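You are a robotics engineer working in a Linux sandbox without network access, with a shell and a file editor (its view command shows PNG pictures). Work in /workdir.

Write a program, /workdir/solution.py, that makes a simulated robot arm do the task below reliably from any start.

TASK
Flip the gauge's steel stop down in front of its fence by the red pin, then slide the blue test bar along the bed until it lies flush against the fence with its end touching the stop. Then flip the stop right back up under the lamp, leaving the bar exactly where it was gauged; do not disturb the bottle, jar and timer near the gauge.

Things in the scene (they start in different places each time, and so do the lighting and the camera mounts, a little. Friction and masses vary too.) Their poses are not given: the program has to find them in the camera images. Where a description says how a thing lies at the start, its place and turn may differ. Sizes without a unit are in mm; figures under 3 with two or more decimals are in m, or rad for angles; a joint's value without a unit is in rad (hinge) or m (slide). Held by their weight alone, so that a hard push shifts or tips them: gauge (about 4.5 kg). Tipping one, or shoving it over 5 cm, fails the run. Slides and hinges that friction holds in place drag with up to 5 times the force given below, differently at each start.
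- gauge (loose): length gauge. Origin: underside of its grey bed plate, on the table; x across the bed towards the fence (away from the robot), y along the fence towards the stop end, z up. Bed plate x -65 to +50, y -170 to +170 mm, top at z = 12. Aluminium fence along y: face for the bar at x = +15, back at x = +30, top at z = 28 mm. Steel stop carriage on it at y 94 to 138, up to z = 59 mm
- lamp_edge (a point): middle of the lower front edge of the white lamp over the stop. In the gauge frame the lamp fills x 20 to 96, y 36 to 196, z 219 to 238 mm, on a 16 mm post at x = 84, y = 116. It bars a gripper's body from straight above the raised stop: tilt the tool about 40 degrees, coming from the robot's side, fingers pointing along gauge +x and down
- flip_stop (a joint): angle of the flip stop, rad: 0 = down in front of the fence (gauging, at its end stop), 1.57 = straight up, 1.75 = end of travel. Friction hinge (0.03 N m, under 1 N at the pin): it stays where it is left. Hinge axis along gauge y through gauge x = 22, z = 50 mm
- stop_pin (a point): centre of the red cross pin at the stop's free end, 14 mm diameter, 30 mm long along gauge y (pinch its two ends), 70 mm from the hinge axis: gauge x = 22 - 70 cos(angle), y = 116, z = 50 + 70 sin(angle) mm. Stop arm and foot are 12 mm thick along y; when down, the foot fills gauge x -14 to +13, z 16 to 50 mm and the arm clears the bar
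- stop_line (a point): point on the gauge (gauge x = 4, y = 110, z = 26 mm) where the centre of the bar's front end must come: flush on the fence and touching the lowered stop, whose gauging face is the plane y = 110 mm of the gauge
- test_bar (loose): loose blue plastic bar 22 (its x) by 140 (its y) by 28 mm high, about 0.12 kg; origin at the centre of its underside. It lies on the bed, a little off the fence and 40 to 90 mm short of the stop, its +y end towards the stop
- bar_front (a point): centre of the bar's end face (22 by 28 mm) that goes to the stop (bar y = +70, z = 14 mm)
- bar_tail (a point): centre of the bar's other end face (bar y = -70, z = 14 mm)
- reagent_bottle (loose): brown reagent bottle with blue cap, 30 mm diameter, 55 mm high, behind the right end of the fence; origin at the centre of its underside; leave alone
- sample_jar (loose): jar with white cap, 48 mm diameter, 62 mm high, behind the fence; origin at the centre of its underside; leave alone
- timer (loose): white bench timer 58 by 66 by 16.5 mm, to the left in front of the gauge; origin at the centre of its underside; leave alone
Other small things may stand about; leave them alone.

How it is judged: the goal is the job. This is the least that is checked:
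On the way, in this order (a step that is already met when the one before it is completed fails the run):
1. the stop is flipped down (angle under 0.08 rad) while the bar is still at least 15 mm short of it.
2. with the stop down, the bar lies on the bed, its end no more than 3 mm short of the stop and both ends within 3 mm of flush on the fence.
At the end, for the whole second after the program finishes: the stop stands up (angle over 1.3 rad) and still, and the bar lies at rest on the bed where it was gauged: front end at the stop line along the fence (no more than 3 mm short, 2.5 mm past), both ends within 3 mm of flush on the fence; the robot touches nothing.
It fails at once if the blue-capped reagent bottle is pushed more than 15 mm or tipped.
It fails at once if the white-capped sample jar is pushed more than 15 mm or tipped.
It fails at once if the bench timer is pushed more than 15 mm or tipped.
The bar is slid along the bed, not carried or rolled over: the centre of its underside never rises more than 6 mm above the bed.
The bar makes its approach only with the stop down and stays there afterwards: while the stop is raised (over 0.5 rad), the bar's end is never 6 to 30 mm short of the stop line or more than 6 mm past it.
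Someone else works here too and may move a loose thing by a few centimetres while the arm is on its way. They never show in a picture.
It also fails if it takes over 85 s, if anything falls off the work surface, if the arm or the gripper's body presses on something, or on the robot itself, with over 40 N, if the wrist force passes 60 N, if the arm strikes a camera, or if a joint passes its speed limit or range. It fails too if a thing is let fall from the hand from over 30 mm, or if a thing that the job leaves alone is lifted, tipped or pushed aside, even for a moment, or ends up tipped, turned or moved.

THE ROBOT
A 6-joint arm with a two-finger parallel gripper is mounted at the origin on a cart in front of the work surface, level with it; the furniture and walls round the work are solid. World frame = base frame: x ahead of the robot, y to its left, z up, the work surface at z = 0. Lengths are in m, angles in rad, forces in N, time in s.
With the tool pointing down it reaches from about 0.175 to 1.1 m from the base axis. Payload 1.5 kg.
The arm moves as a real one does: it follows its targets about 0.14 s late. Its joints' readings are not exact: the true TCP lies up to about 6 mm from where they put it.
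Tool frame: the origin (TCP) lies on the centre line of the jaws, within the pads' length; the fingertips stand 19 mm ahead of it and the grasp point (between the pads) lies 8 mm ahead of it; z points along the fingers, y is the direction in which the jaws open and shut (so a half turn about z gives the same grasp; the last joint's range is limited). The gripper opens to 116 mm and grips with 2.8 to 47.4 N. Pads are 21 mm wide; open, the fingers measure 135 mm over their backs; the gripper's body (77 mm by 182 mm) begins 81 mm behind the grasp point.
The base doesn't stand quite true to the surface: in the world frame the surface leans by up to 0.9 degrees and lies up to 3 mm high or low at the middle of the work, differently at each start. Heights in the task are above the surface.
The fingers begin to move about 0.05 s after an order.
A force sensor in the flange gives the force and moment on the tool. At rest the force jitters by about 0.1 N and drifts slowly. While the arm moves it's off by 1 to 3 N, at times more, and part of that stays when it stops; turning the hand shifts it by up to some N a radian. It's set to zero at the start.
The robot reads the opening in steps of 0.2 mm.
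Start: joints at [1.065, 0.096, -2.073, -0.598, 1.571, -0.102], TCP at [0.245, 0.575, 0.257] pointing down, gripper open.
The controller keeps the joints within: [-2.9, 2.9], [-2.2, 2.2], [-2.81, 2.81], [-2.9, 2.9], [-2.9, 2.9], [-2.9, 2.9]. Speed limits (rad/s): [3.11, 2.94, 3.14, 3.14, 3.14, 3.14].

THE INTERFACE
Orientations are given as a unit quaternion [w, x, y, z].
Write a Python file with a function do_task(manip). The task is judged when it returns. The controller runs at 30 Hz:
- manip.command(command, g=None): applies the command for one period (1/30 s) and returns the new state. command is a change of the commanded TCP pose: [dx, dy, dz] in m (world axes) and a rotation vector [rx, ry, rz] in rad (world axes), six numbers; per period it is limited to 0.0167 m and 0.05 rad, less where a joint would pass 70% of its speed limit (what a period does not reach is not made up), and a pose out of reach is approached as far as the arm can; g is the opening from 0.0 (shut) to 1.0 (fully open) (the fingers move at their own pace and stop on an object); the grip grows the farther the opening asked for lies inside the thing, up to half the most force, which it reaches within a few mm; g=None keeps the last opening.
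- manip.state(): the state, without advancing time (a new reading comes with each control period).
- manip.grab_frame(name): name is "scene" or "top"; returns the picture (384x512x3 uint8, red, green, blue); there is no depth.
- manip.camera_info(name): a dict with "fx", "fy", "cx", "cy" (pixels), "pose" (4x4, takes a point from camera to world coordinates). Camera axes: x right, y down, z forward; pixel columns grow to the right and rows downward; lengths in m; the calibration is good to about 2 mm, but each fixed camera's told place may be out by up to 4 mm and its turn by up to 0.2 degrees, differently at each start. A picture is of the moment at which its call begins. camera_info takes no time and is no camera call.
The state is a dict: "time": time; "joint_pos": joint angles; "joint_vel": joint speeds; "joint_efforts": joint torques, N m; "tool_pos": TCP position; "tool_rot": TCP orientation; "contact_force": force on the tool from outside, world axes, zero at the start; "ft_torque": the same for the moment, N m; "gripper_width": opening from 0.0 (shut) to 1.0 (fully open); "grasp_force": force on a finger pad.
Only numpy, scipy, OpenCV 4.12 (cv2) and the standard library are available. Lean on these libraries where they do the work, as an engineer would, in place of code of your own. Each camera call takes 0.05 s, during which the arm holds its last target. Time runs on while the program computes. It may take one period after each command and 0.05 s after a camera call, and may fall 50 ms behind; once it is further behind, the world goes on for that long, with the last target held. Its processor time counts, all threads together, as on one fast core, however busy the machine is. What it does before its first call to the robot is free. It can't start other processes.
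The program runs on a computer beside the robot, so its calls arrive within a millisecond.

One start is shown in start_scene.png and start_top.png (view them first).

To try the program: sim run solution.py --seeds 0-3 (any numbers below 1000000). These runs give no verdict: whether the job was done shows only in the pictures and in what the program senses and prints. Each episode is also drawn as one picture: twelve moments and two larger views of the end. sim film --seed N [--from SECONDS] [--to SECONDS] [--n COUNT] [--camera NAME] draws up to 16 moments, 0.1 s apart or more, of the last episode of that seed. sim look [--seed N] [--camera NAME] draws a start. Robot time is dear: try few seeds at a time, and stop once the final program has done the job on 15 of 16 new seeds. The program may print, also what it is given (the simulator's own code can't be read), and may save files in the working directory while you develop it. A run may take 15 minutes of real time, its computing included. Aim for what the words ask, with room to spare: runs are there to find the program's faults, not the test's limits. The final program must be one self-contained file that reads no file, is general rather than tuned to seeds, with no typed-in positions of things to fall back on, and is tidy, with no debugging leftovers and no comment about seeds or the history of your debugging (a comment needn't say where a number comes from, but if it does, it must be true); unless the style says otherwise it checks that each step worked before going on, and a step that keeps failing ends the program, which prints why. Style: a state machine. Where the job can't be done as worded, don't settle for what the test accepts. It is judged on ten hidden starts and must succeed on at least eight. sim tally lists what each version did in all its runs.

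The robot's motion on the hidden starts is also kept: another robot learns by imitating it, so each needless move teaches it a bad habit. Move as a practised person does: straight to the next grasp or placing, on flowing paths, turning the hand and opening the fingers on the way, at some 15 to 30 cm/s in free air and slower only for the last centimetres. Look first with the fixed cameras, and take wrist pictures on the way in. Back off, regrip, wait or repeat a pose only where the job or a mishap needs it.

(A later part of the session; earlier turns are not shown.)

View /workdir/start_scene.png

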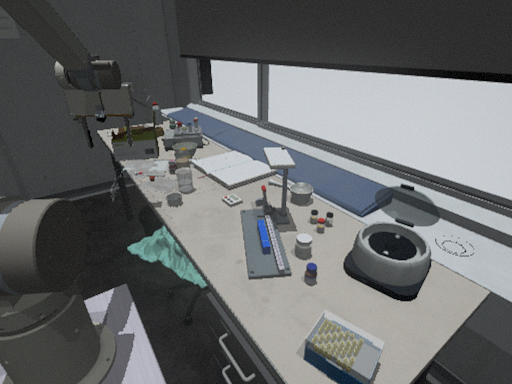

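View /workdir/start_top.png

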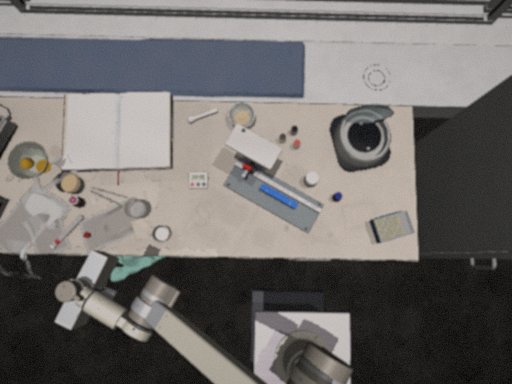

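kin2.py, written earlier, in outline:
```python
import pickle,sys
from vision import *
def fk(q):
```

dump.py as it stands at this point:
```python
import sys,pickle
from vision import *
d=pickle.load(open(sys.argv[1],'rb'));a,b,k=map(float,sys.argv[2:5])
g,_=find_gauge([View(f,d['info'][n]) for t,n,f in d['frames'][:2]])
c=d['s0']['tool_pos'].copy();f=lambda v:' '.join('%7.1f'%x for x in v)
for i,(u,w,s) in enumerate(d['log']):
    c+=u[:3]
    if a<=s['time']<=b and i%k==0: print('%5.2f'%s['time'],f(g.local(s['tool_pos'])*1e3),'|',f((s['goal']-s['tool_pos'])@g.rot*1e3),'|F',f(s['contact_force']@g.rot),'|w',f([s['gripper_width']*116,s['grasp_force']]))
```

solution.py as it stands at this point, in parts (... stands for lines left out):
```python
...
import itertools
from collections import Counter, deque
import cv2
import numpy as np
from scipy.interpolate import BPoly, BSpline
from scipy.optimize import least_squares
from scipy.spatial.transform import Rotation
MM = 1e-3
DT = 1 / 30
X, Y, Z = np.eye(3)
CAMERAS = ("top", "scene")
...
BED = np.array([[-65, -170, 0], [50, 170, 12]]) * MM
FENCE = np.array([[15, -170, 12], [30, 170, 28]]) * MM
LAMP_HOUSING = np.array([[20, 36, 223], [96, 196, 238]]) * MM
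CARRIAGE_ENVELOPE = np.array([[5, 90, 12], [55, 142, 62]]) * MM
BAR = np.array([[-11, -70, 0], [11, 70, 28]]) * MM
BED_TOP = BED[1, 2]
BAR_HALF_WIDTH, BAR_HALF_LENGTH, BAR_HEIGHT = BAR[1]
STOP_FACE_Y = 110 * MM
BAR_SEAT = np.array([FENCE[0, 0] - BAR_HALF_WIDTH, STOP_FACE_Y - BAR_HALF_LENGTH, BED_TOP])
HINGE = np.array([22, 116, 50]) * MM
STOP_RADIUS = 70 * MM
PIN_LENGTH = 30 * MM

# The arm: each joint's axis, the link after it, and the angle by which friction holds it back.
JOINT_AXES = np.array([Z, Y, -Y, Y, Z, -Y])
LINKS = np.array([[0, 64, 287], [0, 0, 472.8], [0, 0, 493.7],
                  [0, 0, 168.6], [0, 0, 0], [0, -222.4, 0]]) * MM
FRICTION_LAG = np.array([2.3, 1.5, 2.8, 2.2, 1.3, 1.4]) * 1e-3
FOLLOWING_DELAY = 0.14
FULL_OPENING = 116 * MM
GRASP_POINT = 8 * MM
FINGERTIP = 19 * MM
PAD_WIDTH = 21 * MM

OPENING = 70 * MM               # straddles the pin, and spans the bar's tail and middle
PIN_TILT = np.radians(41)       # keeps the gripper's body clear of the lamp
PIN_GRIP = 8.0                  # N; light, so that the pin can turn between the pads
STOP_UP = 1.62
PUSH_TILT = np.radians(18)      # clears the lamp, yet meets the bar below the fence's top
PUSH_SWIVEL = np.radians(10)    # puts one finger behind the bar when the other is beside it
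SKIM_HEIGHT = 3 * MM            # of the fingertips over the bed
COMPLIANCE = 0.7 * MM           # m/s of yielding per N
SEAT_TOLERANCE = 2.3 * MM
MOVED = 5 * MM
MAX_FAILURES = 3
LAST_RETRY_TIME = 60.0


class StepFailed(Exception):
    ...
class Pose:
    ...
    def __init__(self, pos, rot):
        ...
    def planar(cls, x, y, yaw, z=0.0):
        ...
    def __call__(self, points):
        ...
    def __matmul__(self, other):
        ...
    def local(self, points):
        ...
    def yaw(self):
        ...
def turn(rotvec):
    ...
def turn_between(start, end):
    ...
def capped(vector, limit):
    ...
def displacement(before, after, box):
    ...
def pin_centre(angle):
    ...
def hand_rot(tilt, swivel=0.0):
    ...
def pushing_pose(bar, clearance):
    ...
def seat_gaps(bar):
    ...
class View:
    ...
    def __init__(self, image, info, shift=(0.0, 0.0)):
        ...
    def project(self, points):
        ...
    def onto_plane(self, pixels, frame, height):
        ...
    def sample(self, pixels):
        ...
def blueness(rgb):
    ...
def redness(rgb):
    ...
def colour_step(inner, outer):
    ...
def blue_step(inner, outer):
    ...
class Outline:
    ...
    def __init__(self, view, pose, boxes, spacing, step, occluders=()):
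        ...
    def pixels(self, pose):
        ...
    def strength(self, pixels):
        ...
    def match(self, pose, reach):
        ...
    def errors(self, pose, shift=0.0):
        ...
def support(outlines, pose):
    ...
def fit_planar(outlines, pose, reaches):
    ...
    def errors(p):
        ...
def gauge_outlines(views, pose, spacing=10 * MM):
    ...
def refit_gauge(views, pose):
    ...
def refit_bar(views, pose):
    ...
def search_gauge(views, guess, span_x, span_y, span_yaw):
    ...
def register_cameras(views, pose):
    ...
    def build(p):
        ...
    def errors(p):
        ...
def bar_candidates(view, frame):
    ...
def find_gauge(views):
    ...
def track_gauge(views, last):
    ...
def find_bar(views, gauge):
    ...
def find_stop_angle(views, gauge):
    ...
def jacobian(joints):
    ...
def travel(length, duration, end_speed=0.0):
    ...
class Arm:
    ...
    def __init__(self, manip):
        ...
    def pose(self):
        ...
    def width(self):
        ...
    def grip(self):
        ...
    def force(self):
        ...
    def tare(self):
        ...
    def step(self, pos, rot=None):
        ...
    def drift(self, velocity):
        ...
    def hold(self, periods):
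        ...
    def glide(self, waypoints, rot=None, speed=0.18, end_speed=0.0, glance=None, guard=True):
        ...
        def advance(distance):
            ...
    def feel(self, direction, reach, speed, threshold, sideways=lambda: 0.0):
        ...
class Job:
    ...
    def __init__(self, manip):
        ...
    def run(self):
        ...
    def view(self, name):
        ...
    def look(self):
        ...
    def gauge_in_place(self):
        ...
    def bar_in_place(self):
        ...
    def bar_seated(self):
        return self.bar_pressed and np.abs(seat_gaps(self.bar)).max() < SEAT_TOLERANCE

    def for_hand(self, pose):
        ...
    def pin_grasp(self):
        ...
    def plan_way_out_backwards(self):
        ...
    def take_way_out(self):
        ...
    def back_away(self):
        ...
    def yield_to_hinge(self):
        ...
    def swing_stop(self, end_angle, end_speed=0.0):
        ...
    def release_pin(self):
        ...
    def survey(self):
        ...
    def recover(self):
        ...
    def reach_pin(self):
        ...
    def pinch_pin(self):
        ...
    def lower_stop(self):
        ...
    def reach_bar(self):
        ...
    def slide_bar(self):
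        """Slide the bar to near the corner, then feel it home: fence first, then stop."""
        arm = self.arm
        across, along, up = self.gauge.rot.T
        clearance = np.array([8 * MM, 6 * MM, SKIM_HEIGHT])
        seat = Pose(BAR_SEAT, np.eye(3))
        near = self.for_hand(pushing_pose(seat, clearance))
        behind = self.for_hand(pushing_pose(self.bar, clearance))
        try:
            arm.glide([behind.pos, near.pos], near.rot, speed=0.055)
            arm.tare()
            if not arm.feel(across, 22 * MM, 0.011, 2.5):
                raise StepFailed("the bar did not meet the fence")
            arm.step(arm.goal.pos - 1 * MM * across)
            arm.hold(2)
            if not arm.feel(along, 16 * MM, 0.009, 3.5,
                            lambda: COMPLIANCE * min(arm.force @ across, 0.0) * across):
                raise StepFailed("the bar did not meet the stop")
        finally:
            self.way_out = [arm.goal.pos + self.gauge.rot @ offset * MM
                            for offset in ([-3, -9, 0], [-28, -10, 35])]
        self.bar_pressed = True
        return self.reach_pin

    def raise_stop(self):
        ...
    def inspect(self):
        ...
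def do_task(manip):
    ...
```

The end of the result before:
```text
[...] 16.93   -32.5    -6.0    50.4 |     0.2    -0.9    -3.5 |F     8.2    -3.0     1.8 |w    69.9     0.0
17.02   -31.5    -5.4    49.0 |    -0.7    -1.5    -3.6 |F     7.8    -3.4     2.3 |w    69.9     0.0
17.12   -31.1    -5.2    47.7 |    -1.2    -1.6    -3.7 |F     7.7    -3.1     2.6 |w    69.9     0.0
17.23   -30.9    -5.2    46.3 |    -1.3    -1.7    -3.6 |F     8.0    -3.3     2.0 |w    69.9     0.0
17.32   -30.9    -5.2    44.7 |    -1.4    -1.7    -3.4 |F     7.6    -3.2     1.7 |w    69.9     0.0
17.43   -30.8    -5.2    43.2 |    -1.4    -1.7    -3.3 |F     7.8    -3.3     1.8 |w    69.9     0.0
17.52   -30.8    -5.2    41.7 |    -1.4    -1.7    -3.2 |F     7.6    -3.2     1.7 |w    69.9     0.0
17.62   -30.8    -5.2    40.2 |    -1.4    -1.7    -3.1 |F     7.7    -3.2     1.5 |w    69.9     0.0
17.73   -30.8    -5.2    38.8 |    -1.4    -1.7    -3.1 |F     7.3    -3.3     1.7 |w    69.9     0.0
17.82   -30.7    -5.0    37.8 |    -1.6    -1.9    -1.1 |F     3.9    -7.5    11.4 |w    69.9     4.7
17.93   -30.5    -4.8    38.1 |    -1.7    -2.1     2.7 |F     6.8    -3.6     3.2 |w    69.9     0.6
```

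```bash
cd /workdir; cp data/r_0.36087.pkl data/exp3.pkl; cat > kin3.py <<'E'
from kin2 import *
from scipy.signal import lfilter
np.set_printoptions(precision=2)
d=pickle.load(open(sys.argv[1],'rb'));L=d['log']
q=d['s0']['joint_pos'];p,R,_,_=fk(q);QC=[]
for u,_,s in L:
    p=p+u[:3];R=turn(u[3:])@R;q=ik(q,p,R);QC.append(q)
QC=np.array(QC);G=lambda k:np.array([s[k] for _,_,s in L]);Q,V,T,E,GF=map(G,('joint_pos','joint_vel','time','joint_efforts','grasp_force'))
a1=Q[:,1];a2=a1-Q[:,2];a3=a2+Q[:,3];s5=np.sin(Q[:,4]);c5=np.cos(Q[:,4])
w=[np.sin(a3),np.cos(a3)*s5]
GR=[[],[np.sin(a1),np.sin(a2)]+w,[np.sin(a2)]+w,w,[np.sin(a3)*c5],[]]
A=np.gradient(V,T,axis=0);tt=np.arange(0,T[-1],.002)
for j in range(6):
    m=(np.abs(V[:,j])>.008)&(GF<.3)&(np.abs(A[:,:3]).max(1)<.6)
    M=np.column_stack([np.sign(V[:,j]),V[:,j],*A[:,:3].T,*GR[j]]);x=np.linalg.lstsq(M[m],E[m,j],rcond=None)[0]
    qc=QC[np.clip(np.searchsorted(T-DT,tt)-1,0,None),j];best=[]
    y=E[:,j]-M[:,5:]@x[5:];free=(np.convolve(GF>.02,np.ones(15),'same')==0)[4:]
    for tau in np.arange(.002,.14,.01):
        a=np.exp(-.002/tau);f=lfilter([1-a],[1,-a],qc-qc[0])+qc[0]
        for dl in np.arange(0,.12,.008):
            e=np.interp(T-dl,tt,f)-Q[:,j];I=np.cumsum(e*np.gradient(T))
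            N=np.c_[e,V[:,j],I,T,Q[:,j],np.interp(T-dl,tt,np.gradient(f,tt))];N=(N[4:]-N[:-4])[free];yy=(y[4:]-y[:-4])[free]
            z=np.linalg.lstsq(N,yy,rcond=None)[0];best.append((np.std(N@z-yy)/np.std(yy),tau,dl,*z))
    b=min(best);print(j,'fric,visc',x[:2],'res',np.std(M[m]@x-E[m,j]).round(2),'servo',np.array(b),'lag',(x[0]/b[3]*1e3).round(2))
    E[:,j]=y
for i in np.where((T>10.3)&(T<12.7))[0][::2]:print('%.2f'%T[i],' '.join('%5.1f'%x for x in (QC[i]-Q[i])*1e3),'|',' '.join('%4.0f'%x for x in V[i]*1e3),'|',E[i])
E
python3 kin3.py data/exp3.pkl
```

```text
0 fric,visc [9.71 7.48] res 0.19 servo [   0.31    0.08    0.06 2015.78 -169.23 3346.06    2.72  -52.58  130.39] lag 4.82
1 fric,visc [15.05 12.88] res 0.35 servo [   0.23    0.13    0.06 3484.31 -240.7  4423.25  -10.68  157.26  313.98] lag 4.32
2 fric,visc [6.86 7.38] res 0.15 servo [   0.28    0.12    0.05 1353.07  -67.48 2769.36    0.1    20.81   75.87] lag 5.07
3 fric,visc [1.73 0.41] res 0.1 servo [  0.31   0.1    0.03 352.12  -9.46 642.64   1.44 -10.15   1.06] lag 4.9
4 fric,visc [0.57 0.22] res 0.02 servo [   0.41    0.09    0.06  347.62   -6.33 1167.47   -1.84    0.8     6.37] lag 1.65
5 fric,visc [0.49 0.18] res 0.01 servo [  0.58   0.09   0.06 190.41  -3.32 644.68   0.6    0.26   3.56] lag 2.55
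10.32   5.6   8.6  10.9  11.0  -0.7   7.0 |   70    4  109  110  -17   69 | [ 7.7  18.78  5.66  1.64 -0.57  0.5 ]
10.39   3.0   8.0   7.1   7.1   0.0   4.3 |   47   22   77   78  -18   47 | [ 7.72 17.44  5.41  1.68 -0.54  0.5 ]
10.46   1.1   6.5   3.9   3.8   0.7   2.1 |   29   25   49   54   -6   33 | [ 8.   15.4   5.44  1.7  -0.52  0.49]
10.53  -0.3   4.9   1.6   1.2   1.1   0.6 |   13   22   24   32   -4   17 | [ 8.37 14.23  5.75  1.69 -0.51  0.49]
10.59  -6.6   4.0   1.4  -0.0   2.3  -4.0 |   -1   17    9   16   -1    0 | [ 3.9  14.32  6.48  1.71 -0.5   0.44]
10.66  -7.8   3.5   1.7  -0.5   3.3  -5.3 |   -0   10    9    5    0   -2 | [-5.73 14.69  7.13  1.73 -0.31 -0.  ]
10.72  -9.1   3.2   1.9  -0.7   4.4  -6.4 |    1    7   11    4    1  -36 | [-12.15  14.9    7.32   1.72   0.07  -0.55]
10.79  -9.6   3.0   1.9  -0.9   4.9  -5.5 |  -23    8   14    5    1  -28 | [-11.82  14.96   7.21   1.7    0.59  -0.5 ]
10.86  -8.9   2.8   1.7  -1.0   4.1  -5.0 |  -34    9   15    3   15  -25 | [-10.83  14.95   7.01   1.71   0.57  -0.48]
10.93  -7.7   2.7   1.5  -0.9   3.5  -4.6 |  -37    7   15    1   12  -25 | [-10.14  14.99   6.86   1.72   0.58  -0.49]
10.99  -6.6   2.7   1.4  -0.9   3.0  -4.3 |  -36    7   14    4    9  -22 | [-9.79 15.01  6.83  1.74  0.57 -0.49]
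11.06  -5.6   2.6   1.3  -0.9   2.8  -4.2 |  -30    6   12    6    8  -22 | [-9.67 15.04  6.88  1.72  0.57 -0.49]
11.12  -4.8   2.6   1.3  -0.9   2.6  -4.0 |  -27    6   13    3    8  -21 | [-9.67 15.05  6.92  1.74  0.58 -0.5 ]
11.19  -4.3   2.6   1.4  -0.9   2.4  -3.9 |  -26    4   12    2    5  -21 | [-9.71 15.06  6.93  1.72  0.58 -0.49]
11.26  -4.0   2.6   1.4  -0.9   2.3  -3.8 |  -23    5   13    5    6  -21 | [-9.79 15.07  6.93  1.73  0.57 -0.5 ]
11.32  -3.8   2.6   1.4  -0.9   2.2  -3.7 |  -21    5   12    3    5  -20 | [-9.85 15.08  6.93  1.73  0.58 -0.49]
11.39  -3.8   2.6   1.4  -0.9   2.2  -3.7 |  -20    5   12    6    5  -20 | [-9.89 15.08  6.93  1.72  0.57 -0.49]
11.46  -3.7   2.6   1.4  -0.9   2.0  -3.6 |  -20    5   12    5    6  -21 | [-10.04  15.06   7.01   1.7    0.52  -0.49]
11.53  -3.7   2.6   1.4  -0.9   1.9  -3.5 |  -18    4   10    7   16  -22 | [-10.14  15.09   7.04   1.73   0.5   -0.47]
11.59  -3.9   2.6   1.7  -1.0   0.8  -3.2 |  -15    4    5   -2   21  -23 | [-11.17  15.22   7.91   1.66   0.04  -0.37]
11.66   5.6  -1.8  -7.0  -5.6  -3.6   4.7 |    1   -2   -2    0    1   -2 | [-3.4  10.08  4.08  1.42 -0.39 -0.17]
11.72   5.7  -1.8  -7.0  -5.5  -3.6   4.7 |    2    1   -0    1    0    0 | [ 5.74  2.95 -0.54  0.75 -0.87  0.45]
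11.79   6.9  -1.7  -2.0  -0.8  -3.9   5.2 |   -0   -2    1    0    1   19 | [ 8.51  1.32 -0.06  0.7  -1.21  0.66]
11.86   7.9  -1.6   0.1   0.1  -4.0   5.0 |   10    1    1    2  -19   22 | [ 8.52  1.27  4.16  1.31 -1.31  0.65]
11.93   8.3  -1.4   0.9   1.1  -2.9   4.8 |   14    1   -1   -1  -22   24 | [ 8.47  1.63  6.77  1.88 -1.02  0.62]
11.99   8.2  -1.1   1.8   1.3  -1.3   3.6 |   25    0    1   19  -30   33 | [10.4  -0.99  8.16  1.86 -0.73  0.53]
12.06   7.1  -0.5   2.4   0.8  -0.1   2.6 |   34    1   13   25   -8   25 | [10.34 -2.86  7.92  1.68 -0.58  0.49]
12.12   5.5   0.1   2.2   0.7   0.3   2.0 |   35    1   22   17   -2   19 | [ 9.72 -3.75  7.19  1.68 -0.56  0.49]
12.19   4.0   0.8   1.9   0.7   0.5   1.6 |   32   -0   21   13   -6   16 | [ 9.32 -3.92  6.96  1.67 -0.57  0.48]
12.26   2.8   1.4   1.8   0.7   0.6   1.4 |   29    0   16   14   -6   16 | [ 9.21 -3.47  6.98  1.68 -0.56  0.49]
12.32   1.8   2.1   1.7   0.8   0.7   1.2 |   23   -0   15   13   -3   13 | [ 9.22 -2.36  7.06  1.68 -0.58  0.49]
12.39   1.2   2.4   1.8   0.7   0.8   1.0 |   20   -0   16   17   -2   13 | [ 9.29 -1.05  7.13  1.67 -0.57  0.5 ]
12.46   0.8   2.5   1.8   0.8   0.8   1.0 |   16   -2   15   14   -3   12 | [ 9.36 -0.17  7.15  1.66 -0.58  0.47]
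12.53   0.7   2.7   2.1   0.1   1.8   0.8 |   13    1    9   28  -17   15 | [10.04  0.76  8.02  1.3  -0.21  0.47]
12.59   0.7   2.8   2.7  -0.1   2.7   0.7 |   10   -0    6   17  -17   13 | [10.93  1.93  9.21  1.24  0.18  0.45]
12.66  -6.2   0.9  -6.7  -8.9   3.7  -4.4 |    0    1   -1    4   -1    1 | [ 3.87 -0.42  5.39  0.63  0.5   0.31]
```

```bash
cd /workdir; cat > e3.py <<'E'
exec(open('ed.py').read())
rep("[2.3, 1.5, 2.8, 2.2, 1.3, 1.4]","[4.5, 4.2, 4.7, 4.5, 1.6, 2.2]")
rep("""            arm.step(arm.goal.pos - 1 * MM * across)
""","""            arm.step(arm.goal.pos - 0.4 * MM * across)
""")
rep("COMPLIANCE = 0.7","COMPLIANCE = 0.4")
rep("        return self.bar_pressed and np.abs(seat_gaps(self.bar)).max() < SEAT_TOLERANCE","""        gaps = seat_gaps(self.bar)
        return self.bar_pressed and -2 * SEAT_TOLERANCE < gaps.min() and gaps.max() < SEAT_TOLERANCE""")
save()
E
python3 e3.py; cat solution.py tracer.py harness.py > dev.py; sim run dev.py --seeds 0-1; python3 dump.py data/r_0.36087.pkl 3.8 18 3; python3 kin3.py data/r_0.38069.pkl | head -6
```

```text
seed 0: ran (19.71 s, 0.09 s of it while the program computed)
  peaks (forces smoothed over 0.04 s; joint_speed as a share of its limit): {'wrist_N': 14.72, 'joint_speed': 0.35}
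  printed:
       look 0.0 [500.7, 144.0, 0.9] -37.0 gaps [43.6  8.4  6. ] ang 1.43
       look 3.1 [500.6, 143.3, 0.9] -37.02 gaps [43.3  8.3  6.4] ang 1.43
    reach_pin 0.2-3.2  [0. 0. 0.]
    pinch_pin 3.2-5.0 F 12.4 [0.  0.4 0. ]
       look 7.0 [500.5, 143.6, 0.9] -37.08 gaps [43.   8.6  6.1] ang 0.11
    lower_stop 5.0-7.1 F 16.4 [0.  0.4 0. ]
    reach_bar 7.1-9.6  [0.  0.4 4. ]
    slide_bar 9.6-12.4 F 5.7 [0.  0.4 4. ]
       look 14.0 [500.5, 143.0, 0.9] -37.11 gaps [-2.   0.5  1.8] ang 0.11
    reach_pin 12.4-14.1  [0.  0.4 4. ]
    pinch_pin 14.1-15.4 F 9.8 [0.  1.2 4. ]
    raise_stop 15.4-18.3 F 10.4 [0.  1.2 4. ]
       look 18.3 [500.2, 142.8, 0.9] -36.79 gaps [-1.7  0.5  1.8] ang 1.61
    Done: stop at 1.61 rad; bar -1.7 mm short of the stop line, 0.5 and 1.8 mm off the fence.
    /workdir/data/r_0.36087.pkl
seed 1: ran (31.61 s, 0.12 s of it while the program computed)
  peaks (forces smoothed over 0.04 s; joint_speed as a share of its limit): {'wrist_N': 14.93, 'joint_speed': 0.3}
  printed:
       look 0.0 [538.4, 218.5, -0.5] -19.83 gaps [69.   9.7 11.1] ang 1.64
       look 2.9 [538.8, 218.6, -0.5] -20.02 gaps [69.1 10.  11.1] ang 1.62
    reach_pin 0.2-3.0  [0. 0. 0.]
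    pinch_pin 3.0-4.7 F 12.5 [ 0.  -2.1  0. ]
       look 7.1 [538.6, 218.7, -0.5] -19.97 gaps [69.1  9.8 10.8] ang 0.05
    lower_stop 4.7-7.2 F 13.0 [ 0.  -2.1  0. ]
    reach_bar 7.2-9.8  [ 0.  -2.1  3.8]
    slide_bar 9.8-13.2 F 10.6 [ 0.  -2.1  3.8]
    Retrying after slide_bar: the bar did not meet the stop.
    recover 13.2-14.1 F 2.9 [ 0.  -2.1  3.8]
       look 14.1 [538.5, 218.5, -0.5] -19.99 gaps [36.  -0.7 -0. ] ang -0.04
    reach_bar 14.2-16.3  [ 0.  -2.1  3.9]
    slide_bar 16.3-19.1 F 11.0 [ 0.  -2.1  3.9]
    Retrying after slide_bar: the bar did not meet the stop.
    recover 19.1-20.1 F 4.7 [ 0.  -2.1  3.9]
       look 20.1 [538.7, 218.3, -0.5] -19.92 gaps [ 1.5 -0.8  0.5] ang -0.04
    reach_bar 20.1-22.2  [ 0.  -2.1  3.8]
    slide_bar 22.2-24.5 F 7.3 [ 0.  -2.1  3.8]
       look 26.1 [538.5, 218.5, -0.5] -19.9 gaps [-0.5 -1.1  0.2] ang 0.11
    reach_pin 24.5-26.2  [ 0.  -2.1  3.8]
    pinch_pin 26.2-27.2 F 4.8 [ 0.  -1.4  3.8]
    raise_stop 27.2-30.1 F 8.5 [ 0.  -1.4  3.8]
       look 30.1 [537.7, 217.3, -0.5] -19.62 gaps [-1.7 -0.8 -0.1] ang 1.58
    Done: stop at 1.58 rad; bar -1.7 mm short of the stop line, -0.8 and -0.1 mm off the fence.
    /workdir/data/r_0.38069.pkl
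seed 0 drawn, picture: /workdir/pics/film_14_0.png
seed 1 drawn, picture: /workdir/pics/film_14_1.png
2 run
 3.88    10.4   117.6   126.2 |    -3.2    -1.4    -0.8 |F     7.2    -3.9     3.9 |w    38.6     0.0
 3.98    10.4   117.6   126.2 |    -3.2    -1.5    -0.8 |F     7.2    -3.8     4.1 |w    36.8     0.0
 4.08    10.4   117.6   126.2 |    -3.2    -1.4    -0.8 |F     6.9    -3.9     4.0 |w    35.0     0.0
 4.17    10.4   117.6   126.2 |    -3.2    -1.4    -0.8 |F     6.9    -3.8     4.0 |w    33.2     0.0
 4.28    10.5   117.4   126.2 |    -3.2    -1.4    -0.8 |F     4.9   -12.0     7.3 |w    31.5     4.0
 4.38    10.5   117.4   126.2 |    -3.3    -2.3    -0.8 |F     5.5    -8.5     5.9 |w    31.8     2.3
 4.47    10.4   117.0   126.0 |    -3.2    -1.9    -0.6 |F     6.9    -3.3     3.8 |w    31.8     0.0
 4.58     9.6   115.6   125.3 |    -2.4    -0.5     0.1 |F     8.7     3.1     2.8 |w    30.9     3.6
 4.67     9.0   115.7   125.3 |    -1.8    -0.2    -0.1 |F     8.9     4.6    -3.2 |w    30.4     4.3
 4.78     9.0   115.7   125.3 |    -1.8     0.1    -0.4 |F     9.4     6.0    -3.3 |w    30.3     5.1
 4.88     9.0   115.7   125.3 |    -1.7     0.5    -0.7 |F     8.2     5.1    -3.1 |w    30.1     4.7
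 4.97     9.2   115.9   125.3 |    -1.9     0.6    -1.0 |F     6.0     0.6     0.9 |w    29.9     5.7
 5.08     9.0   116.0   125.3 |    -3.4     0.6    -1.3 |F     9.6    -3.3    -0.0 |w    29.9     8.0
 5.17     7.2   116.3   125.0 |    -6.3     0.2    -2.1 |F    10.3    -9.1     2.7 |w    29.9     8.3
 5.28     3.2   116.5   124.0 |    -8.8    -0.2    -3.0 |F     9.8   -11.8     6.4 |w    29.9     8.2
 5.38    -3.4   116.4   121.8 |   -10.1    -0.4    -4.0 |F     9.6    -7.7     4.9 |w    29.9     8.1
 5.47   -11.3   116.4   118.7 |   -10.3    -0.5    -5.6 |F    12.9    -5.3    -1.7 |w    29.9     8.2
 5.58   -19.4   116.3   114.4 |    -9.7    -0.5    -7.3 |F    12.2    -3.2     1.1 |w    29.9     8.5
 5.67   -27.0   116.5   108.9 |    -8.6    -0.6    -8.8 |F    14.3    -3.5     0.7 |w    29.9     8.5
 5.78   -33.7   116.5   102.7 |    -7.2    -0.6   -10.0 |F    13.8    -4.4     2.1 |w    29.9     8.6
 5.88   -39.4   116.7    95.8 |    -5.5    -0.8   -10.5 |F    13.0    -4.9     3.8 |w    29.9     8.5
 5.97   -43.9   116.8    88.7 |    -3.8    -0.9   -10.2 |F    12.4    -5.3     4.7 |w    29.9     8.5
 6.08   -47.5   116.7    81.6 |    -1.9    -0.8    -9.0 |F    13.9     0.0     3.9 |w    29.9     8.3
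 6.17   -49.8   116.8    75.4 |    -0.6    -0.9    -7.8 |F    10.6    -3.7     6.1 |w    29.9     8.3
 6.28   -51.3   117.0    69.9 |     0.3    -1.1    -6.2 |F     9.6    -6.6     5.9 |w    29.9     8.4
 6.38   -52.1   117.2    65.3 |     0.9    -1.4    -4.5 |F     9.9    -8.5     5.8 |w    29.9     8.4
 6.47   -52.6   117.2    61.7 |     1.3    -1.6    -3.1 |F     9.2    -9.0     6.5 |w    29.9     8.3
 6.58   -52.8   117.2    59.3 |     1.4    -1.8    -2.4 |F     8.6    -8.6     6.2 |w    29.9     8.3
 6.67   -52.8   117.2    57.6 |     1.5    -2.1    -2.2 |F     6.0    -8.9     6.8 |w    29.9     8.3
 6.78   -52.8   117.3    56.1 |     1.4    -2.3    -2.2 |F     5.5    -9.2     6.4 |w    29.9     8.2
 6.88   -52.7   117.3    55.0 |     1.3    -2.6    -2.5 |F     2.0   -10.9    11.8 |w    29.9     8.4
 6.97   -52.7   117.4    54.7 |     1.3    -2.7    -0.1 |F     6.3    -7.4     7.2 |w    30.4     1.6
 7.17   -53.2   117.0    55.2 |    -1.4    -2.3     2.9 |F     6.9    -3.6     3.9 |w    52.7     0.0
 7.28   -56.4   115.6    56.7 |    -6.5    -0.8    11.0 |F     7.8    -3.8     2.7 |w    65.5     0.0
 7.38   -63.8   114.6    63.3 |   -11.4     0.2    18.5 |F     8.0    -3.4     2.9 |w    69.4     0.0
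 7.47   -74.0   114.2    75.7 |    -5.1   -15.5    16.7 |F     6.0    -2.4     2.8 |w    69.9     0.0
 7.58   -79.9   106.8    91.2 |     5.9   -32.5     4.3 |F     6.6    -1.7     3.2 |w    69.9     0.0
 7.67   -77.7    86.3    98.1 |    10.6   -37.1    -1.3 |F     6.2    -3.4     3.4 |w    69.9     0.0
 7.78   -71.7    60.2    98.7 |    12.1   -35.7    -1.5 |F     7.0    -3.0     2.8 |w    69.9     0.0
 7.88   -64.2    34.6    98.8 |    11.9   -33.5    -2.0 |F     7.2    -2.2     3.0 |w    69.9     0.0
 7.97   -56.6    10.5    98.7 |    10.9   -30.8    -3.5 |F     7.4    -3.6     1.9 |w    69.9     0.0
 8.12   -46.6   -21.0    97.0 |     6.6   -17.7    -5.4 |F     7.6    -4.0     2.5 |w    69.9     0.0
 8.22   -42.7   -34.5    94.2 |     6.7   -17.0   -11.5 |F     7.2    -2.8     2.9 |w    69.9     0.0
 8.32   -38.3   -44.4    89.0 |     2.4    -7.3   -19.6 |F     8.5    -4.6     3.0 |w    69.9     0.0
 8.43   -36.2   -48.0    78.1 |     0.3    -3.7   -18.9 |F     8.4    -3.1     2.7 |w    69.9     0.0
 8.53   -37.9   -50.8    65.1 |     2.0    -0.9   -13.0 |F     7.1    -2.8     1.3 |w    69.9     0.0
 8.62   -38.6   -51.5    55.9 |     2.7    -0.2    -8.4 |F     8.2    -3.7     1.2 |w    69.9     0.0
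 8.72   -37.9   -50.5    50.6 |     2.0    -1.2    -5.8 |F     8.0    -2.6     2.1 |w    69.9     0.0
 8.82   -36.3   -49.5    47.5 |     0.4    -2.2    -4.2 |F     7.5    -2.8     1.4 |w    69.9     0.0
 8.93   -35.1   -49.2    45.4 |    -0.9    -2.5    -3.6 |F     7.5    -3.1     2.3 |w    69.9     0.0
 9.03   -34.3   -49.2    43.9 |    -1.6    -2.5    -3.4 |F     7.7    -3.3     2.3 |w    69.9     0.0
 9.12   -34.0   -49.3    42.4 |    -1.9    -2.4    -3.3 |F     7.6    -3.0     2.4 |w    69.9     0.0
 9.22   -33.8   -49.3    40.8 |    -2.1    -2.4    -3.1 |F     7.7    -3.3     1.9 |w    69.9     0.0
 9.32   -33.8   -49.3    39.2 |    -2.1    -2.4    -2.9 |F     7.7    -2.8     2.2 |w    69.9     0.0
 9.43   -33.8   -49.3    37.7 |    -2.1    -2.4    -2.8 |F     7.6    -3.0     2.7 |w    69.9     0.3
 9.53   -33.6   -49.2    37.1 |    -2.3    -2.5     3.1 |F     1.6    -8.9    15.8 |w    69.9     7.1
 9.62   -33.6   -49.1    38.3 |    -2.0    -2.3     1.9 |F     8.3    -2.4     2.2 |w    69.9     0.0
 9.72   -33.4   -48.8    40.7 |     0.1     1.7    -0.5 |F     7.8    -3.1     1.7 |w    69.9     0.0
 9.82   -33.4   -48.4    40.3 |     2.5     9.3    -0.0 |F     8.0    -3.6     1.5 |w    69.9     0.0
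 9.93   -31.2   -41.9    40.3 |     2.4    12.2    -0.1 |F     7.6    -3.3     1.3 |w    69.9     0.0
10.03   -28.3   -31.1    41.5 |     1.2    10.4    -1.3 |F     7.0    -2.7     0.3 |w    69.9     0.1
10.12   -26.4   -20.4    42.6 |     0.6     7.1    -2.4 |F     7.7    -2.5     1.0 |w    69.9     0.1
10.22   -25.5   -11.9    42.8 |     0.5     3.8    -2.6 |F     7.0    -3.4     2.2 |w    69.9     0.1
10.32   -25.2    -6.3    41.7 |     0.7     1.1    -1.5 |F     7.8    -3.2     2.4 |w    69.9     0.2
10.43   -25.2    -3.2    40.6 |     0.8    -1.0    -0.4 |F     8.0    -3.2     2.3 |w    69.9     0.2
10.53   -25.2    -2.0    39.9 |     1.2    -2.2     0.3 |F     7.6    -3.4     2.2 |w    69.9     0.2
10.62   -25.0    -1.8    39.5 |     2.2    -2.3     0.7 |F     7.4    -3.3     2.2 |w    69.9     0.1
10.72   -23.4    -2.4    39.4 |     1.7    -1.8     0.9 |F     7.8    -3.3     1.9 |w    69.9     0.0
10.82   -21.4    -2.8    39.3 |     0.8    -1.3     0.9 |F     7.8    -3.4     1.9 |w    69.9     0.0
10.93   -19.6    -3.2    39.3 |     0.1    -1.0     1.0 |F     7.6    -3.1     1.5 |w    69.9     0.0
11.03   -18.1    -3.5    39.2 |    -0.4    -0.7     1.0 |F     7.6    -3.0     1.8 |w    69.9     0.0
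11.12   -16.7    -3.7    39.2 |    -0.7    -0.5     1.0 |F     7.5    -3.3     1.6 |w    69.9     0.0
11.22   -15.5    -3.8    39.2 |    -0.8    -0.4     1.0 |F     7.6    -3.0     1.7 |w    69.9     0.0
11.32   -14.3    -3.8    39.2 |    -0.8    -0.3     1.0 |F     7.0    -3.4     1.5 |w    69.9     0.1
11.43   -13.3    -3.8    39.1 |    -0.7    -0.3     1.1 |F     6.3    -3.4     1.8 |w    69.9     0.7
11.53   -13.0    -3.8    39.0 |    -2.6    -0.3     1.2 |F     2.8    -4.1     4.5 |w    69.9     2.3
11.62   -13.3    -3.6    39.0 |    -2.4    -0.2     1.2 |F     6.2    -4.0     2.9 |w    69.9     0.7
11.72   -14.1    -2.9    39.7 |    -1.6    -0.1     0.5 |F     7.9    -3.2     1.9 |w    69.9     0.0
11.82   -15.1    -1.9    40.2 |    -0.6    -0.1     0.1 |F     7.9    -3.1     2.0 |w    69.9     0.0
11.93   -16.2    -1.2    40.2 |     0.5     0.0     0.1 |F     8.3    -3.3     2.0 |w    69.9     0.1
12.03   -17.1    -0.6    39.7 |     1.4     0.3     0.5 |F     8.1    -3.9     1.7 |w    69.9     0.2
12.12   -16.9     1.3    40.1 |     1.2    -0.6     0.1 |F     8.3    -3.3     1.5 |w    69.9     0.1
12.22   -16.5     3.0    40.6 |     0.8    -1.4    -0.4 |F     7.4    -3.3     1.6 |w    69.9     0.1
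12.32   -16.4     3.4    40.5 |     0.6    -1.0    -0.3 |F     7.7    -7.2     1.9 |w    70.1     2.1
12.43   -16.4     3.5    40.5 |    -0.2    -4.4     0.0 |F     7.7    -8.1     1.9 |w    70.1     2.6
12.53   -16.8     2.8    41.2 |    -6.0    -9.4     5.4 |F     7.3    -1.9     1.2 |w    70.1     0.0
12.62   -20.5    -2.6    46.0 |   -12.6    -5.4    14.2 |F     8.5    -3.0     1.3 |w    69.9     0.0
12.72   -30.3    -7.0    56.4 |   -14.6    11.2    16.6 |F     8.2    -4.4     2.1 |w    69.9     0.0
12.82   -40.3     0.5    70.2 |   -15.1    23.5    11.5 |F     7.8    -4.6     2.6 |w    69.9     0.0
12.93   -51.3    16.4    80.2 |   -13.7    29.7     8.1 |F     8.4    -4.4     2.8 |w    69.9     0.0
13.03   -61.8    37.3    87.2 |   -11.7    31.1     6.3 |F     8.5    -4.7     3.0 |w    69.9     0.0
13.12   -71.3    59.7    92.4 |    -9.1    30.0     4.7 |F     7.1    -4.2     4.3 |w    69.9     0.0
13.28   -82.6    91.7    97.7 |    -1.3    17.7    -0.5 |F     6.1    -3.0     2.5 |w    69.9     0.0
13.38   -84.9   106.2    99.0 |     8.9    10.0   -12.4 |F     5.7    -3.2     3.7 |w    69.9     0.0
13.47   -79.7   115.0    92.9 |    12.6     1.2   -16.5 |F     6.0    -3.6     4.5 |w    69.9     0.0
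13.57   -72.3   117.7    82.4 |    11.7    -1.5   -13.5 |F     7.3    -3.8     3.5 |w    69.9     0.0
13.68   -64.8   117.0    72.8 |     8.5    -0.8    -8.8 |F     7.0    -3.6     4.0 |w    69.9     0.0
13.78   -58.1   116.9    66.7 |     4.2    -0.7    -5.5 |F     7.1    -4.1     4.3 |w    69.9     0.0
13.88   -53.5   117.3    63.1 |     0.6    -1.1    -3.0 |F     6.6    -4.0     4.0 |w    69.9     0.0
13.97   -51.2   117.6    61.5 |    -1.6    -1.4    -1.6 |F     6.4    -4.4     4.7 |w    69.9     0.0
14.18   -50.1   117.9    61.1 |    -2.6    -1.7    -1.1 |F     6.5    -3.9     4.1 |w    55.7     0.0
14.28   -50.1   118.0    61.0 |    -2.7    -1.8    -1.1 |F     6.8    -4.0     4.2 |w    43.1     0.0
14.38   -50.0   118.0    60.8 |    -2.8    -1.8    -0.9 |F     6.7    -4.1     4.3 |w    38.0     0.0
14.47   -50.0   118.0    60.6 |    -2.8    -1.7    -0.7 |F     6.9    -4.0     4.2 |w    35.7     0.0
14.57   -49.9   117.9    60.5 |    -2.9    -1.7    -0.6 |F     6.9    -4.1     4.3 |w    33.9     0.0
14.68   -49.9   117.9    60.5 |    -2.9    -1.7    -0.6 |F     6.9    -4.1     4.0 |w    32.0     0.0
14.78   -49.9   117.8    60.4 |    -2.9    -2.0    -0.5 |F     4.0   -10.0     6.4 |w    30.9     3.0
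14.88   -49.9   117.9    60.5 |    -2.9    -2.4    -0.5 |F     5.7    -6.7     5.0 |w    31.5     1.4
14.97   -50.3   116.9    60.2 |    -2.5    -1.4    -0.2 |F     6.8    -3.8     4.0 |w    31.1     0.0
15.07   -50.6   116.3    60.0 |    -2.1    -0.6    -0.1 |F     8.7     3.6     4.5 |w    30.6     3.8
15.18   -50.6   116.4    60.0 |    -2.0    -0.4    -0.1 |F     9.0     5.6     4.8 |w    30.3     4.8
15.28   -50.6   116.5    60.0 |    -1.9    -0.2    -0.1 |F     7.3     2.1     3.7 |w    30.1     3.1
15.38   -50.6   116.7    60.0 |    -2.0    -0.1    -0.1 |F     3.6    -0.8     7.3 |w    29.9     6.6
15.47   -50.6   116.7    59.8 |    -2.2    -0.1     1.9 |F     0.4    -2.3    12.2 |w    29.9     8.8
15.57   -50.6   116.7    60.4 |    -2.0     0.0     6.1 |F     7.0     0.0     2.0 |w    29.9     9.0
15.68   -50.6   116.5    64.3 |    -1.0     0.4     9.2 |F    12.4     2.8     0.1 |w    29.9     9.3
15.78   -50.4   116.5    70.9 |     1.3     0.6    11.0 |F    13.2     0.5    -0.8 |w    29.9     9.2
15.88   -48.9   116.5    78.6 |     3.8     0.8    12.3 |F     8.3    -0.0     0.3 |w    29.9     9.3
15.97   -46.0   116.3    87.3 |     6.3     1.1    12.6 |F     6.4     1.3     0.0 |w    29.9     9.3
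16.07   -41.0   116.3    97.0 |     8.1     1.3    11.1 |F     4.9    -1.0     1.9 |w    29.9     9.2
16.18   -34.7   116.1   105.9 |     9.4     1.6     9.1 |F     4.0     0.2     2.3 |w    29.9     9.2
16.27   -26.8   116.2   113.9 |     9.6     1.6     6.6 |F     2.3    -5.5     4.7 |w    29.9     9.2
16.38   -18.2   116.3   120.3 |     8.9     1.3     4.3 |F     2.5    -9.5     5.0 |w    29.9     9.2
16.48    -9.9   116.2   125.0 |     8.1     1.3     2.3 |F     3.3    -6.5     4.4 |w    29.9     9.1
16.57    -2.0   116.2   128.3 |     6.6     1.1     0.6 |F     3.1    -9.7     5.4 |w    29.9     9.3
16.68     5.0   116.1   130.4 |     5.1     0.9    -0.6 |F     3.9    -7.8     3.1 |w    29.9     9.1
16.77    11.0   116.1   131.7 |     3.4     0.8    -1.6 |F     3.9    -9.2     3.5 |w    29.9     9.1
16.88    16.1   116.1   132.2 |     1.3     0.5    -2.1 |F     4.3    -9.7     6.2 |w    29.9     9.1
16.98    19.7   116.1   132.4 |    -0.3     0.3    -2.2 |F     4.1    -9.3     5.6 |w    29.9     9.0
17.07    22.0   116.0   132.5 |    -1.5     0.2    -2.2 |F     4.2    -7.6     5.1 |w    29.9     9.0
17.18    23.5   116.1   132.5 |    -2.5     0.0    -2.2 |F     4.0    -8.4     5.6 |w    29.9     9.0
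17.27    24.2   116.0   132.4 |    -3.1    -0.1    -2.1 |F     4.2    -7.6     5.6 |w    29.9     8.9
17.38    24.2   116.0   132.4 |    -3.2    -0.3    -2.1 |F     4.2    -8.7     4.6 |w    29.9     8.9
17.48    24.2   116.3   132.7 |    -3.2    -0.6    -2.3 |F     6.7    -4.0     3.6 |w    32.8     0.0
17.57    24.3   116.4   133.0 |    -4.6    -0.7    -1.1 |F     6.9    -4.5     3.7 |w    44.1     0.0
17.68    22.9   116.4   133.2 |    -8.9    -0.6     5.2 |F     7.2    -4.1     3.4 |w    56.9     0.0
17.77    16.5   115.1   135.9 |   -10.2     0.7    11.4 |F     7.3    -3.8     2.9 |w    67.7     0.0
17.88     7.9   114.8   144.2 |    -9.3     0.9    11.9 |F     7.4    -3.5     3.0 |w    69.8     0.0
17.98    -1.0   115.4   154.4 |    -6.9     0.4     9.2 |F     6.4    -3.8     4.4 |w    69.9     0.0
0 fric,visc [9.57 8.39] res 0.29 servo [   0.32    0.09    0.06 2033.07 -168.44 5249.64    1.82  -40.66  145.77] lag 4.71
1 fric,visc [15.23 13.14] res 0.4 servo [   0.22    0.13    0.06 3228.68 -221.4  2674.69   -0.28  142.8   317.29] lag 4.72
2 fric,visc [6.9  6.88] res 0.22 servo [   0.34    0.13    0.06 1335.33  -70.49 2856.85    1.65  104.84   98.79] lag 5.17
3 fric,visc [1.71 0.49] res 0.08 servo [   0.26    0.1     0.03  299.99   -9.34 1132.27    1.05  -23.42    1.89] lag 5.7
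4 fric,visc [0.57 0.24] res 0.02 servo [   0.33    0.09    0.06  335.61   -5.44 1353.6    -1.64    1.48    5.39] lag 1.71
5 fric,visc [0.48 0.2 ] res 0.01 servo [  0.53   0.09   0.06 213.16  -3.3  785.55   0.4   -0.29   3.59] lag 2.25
```

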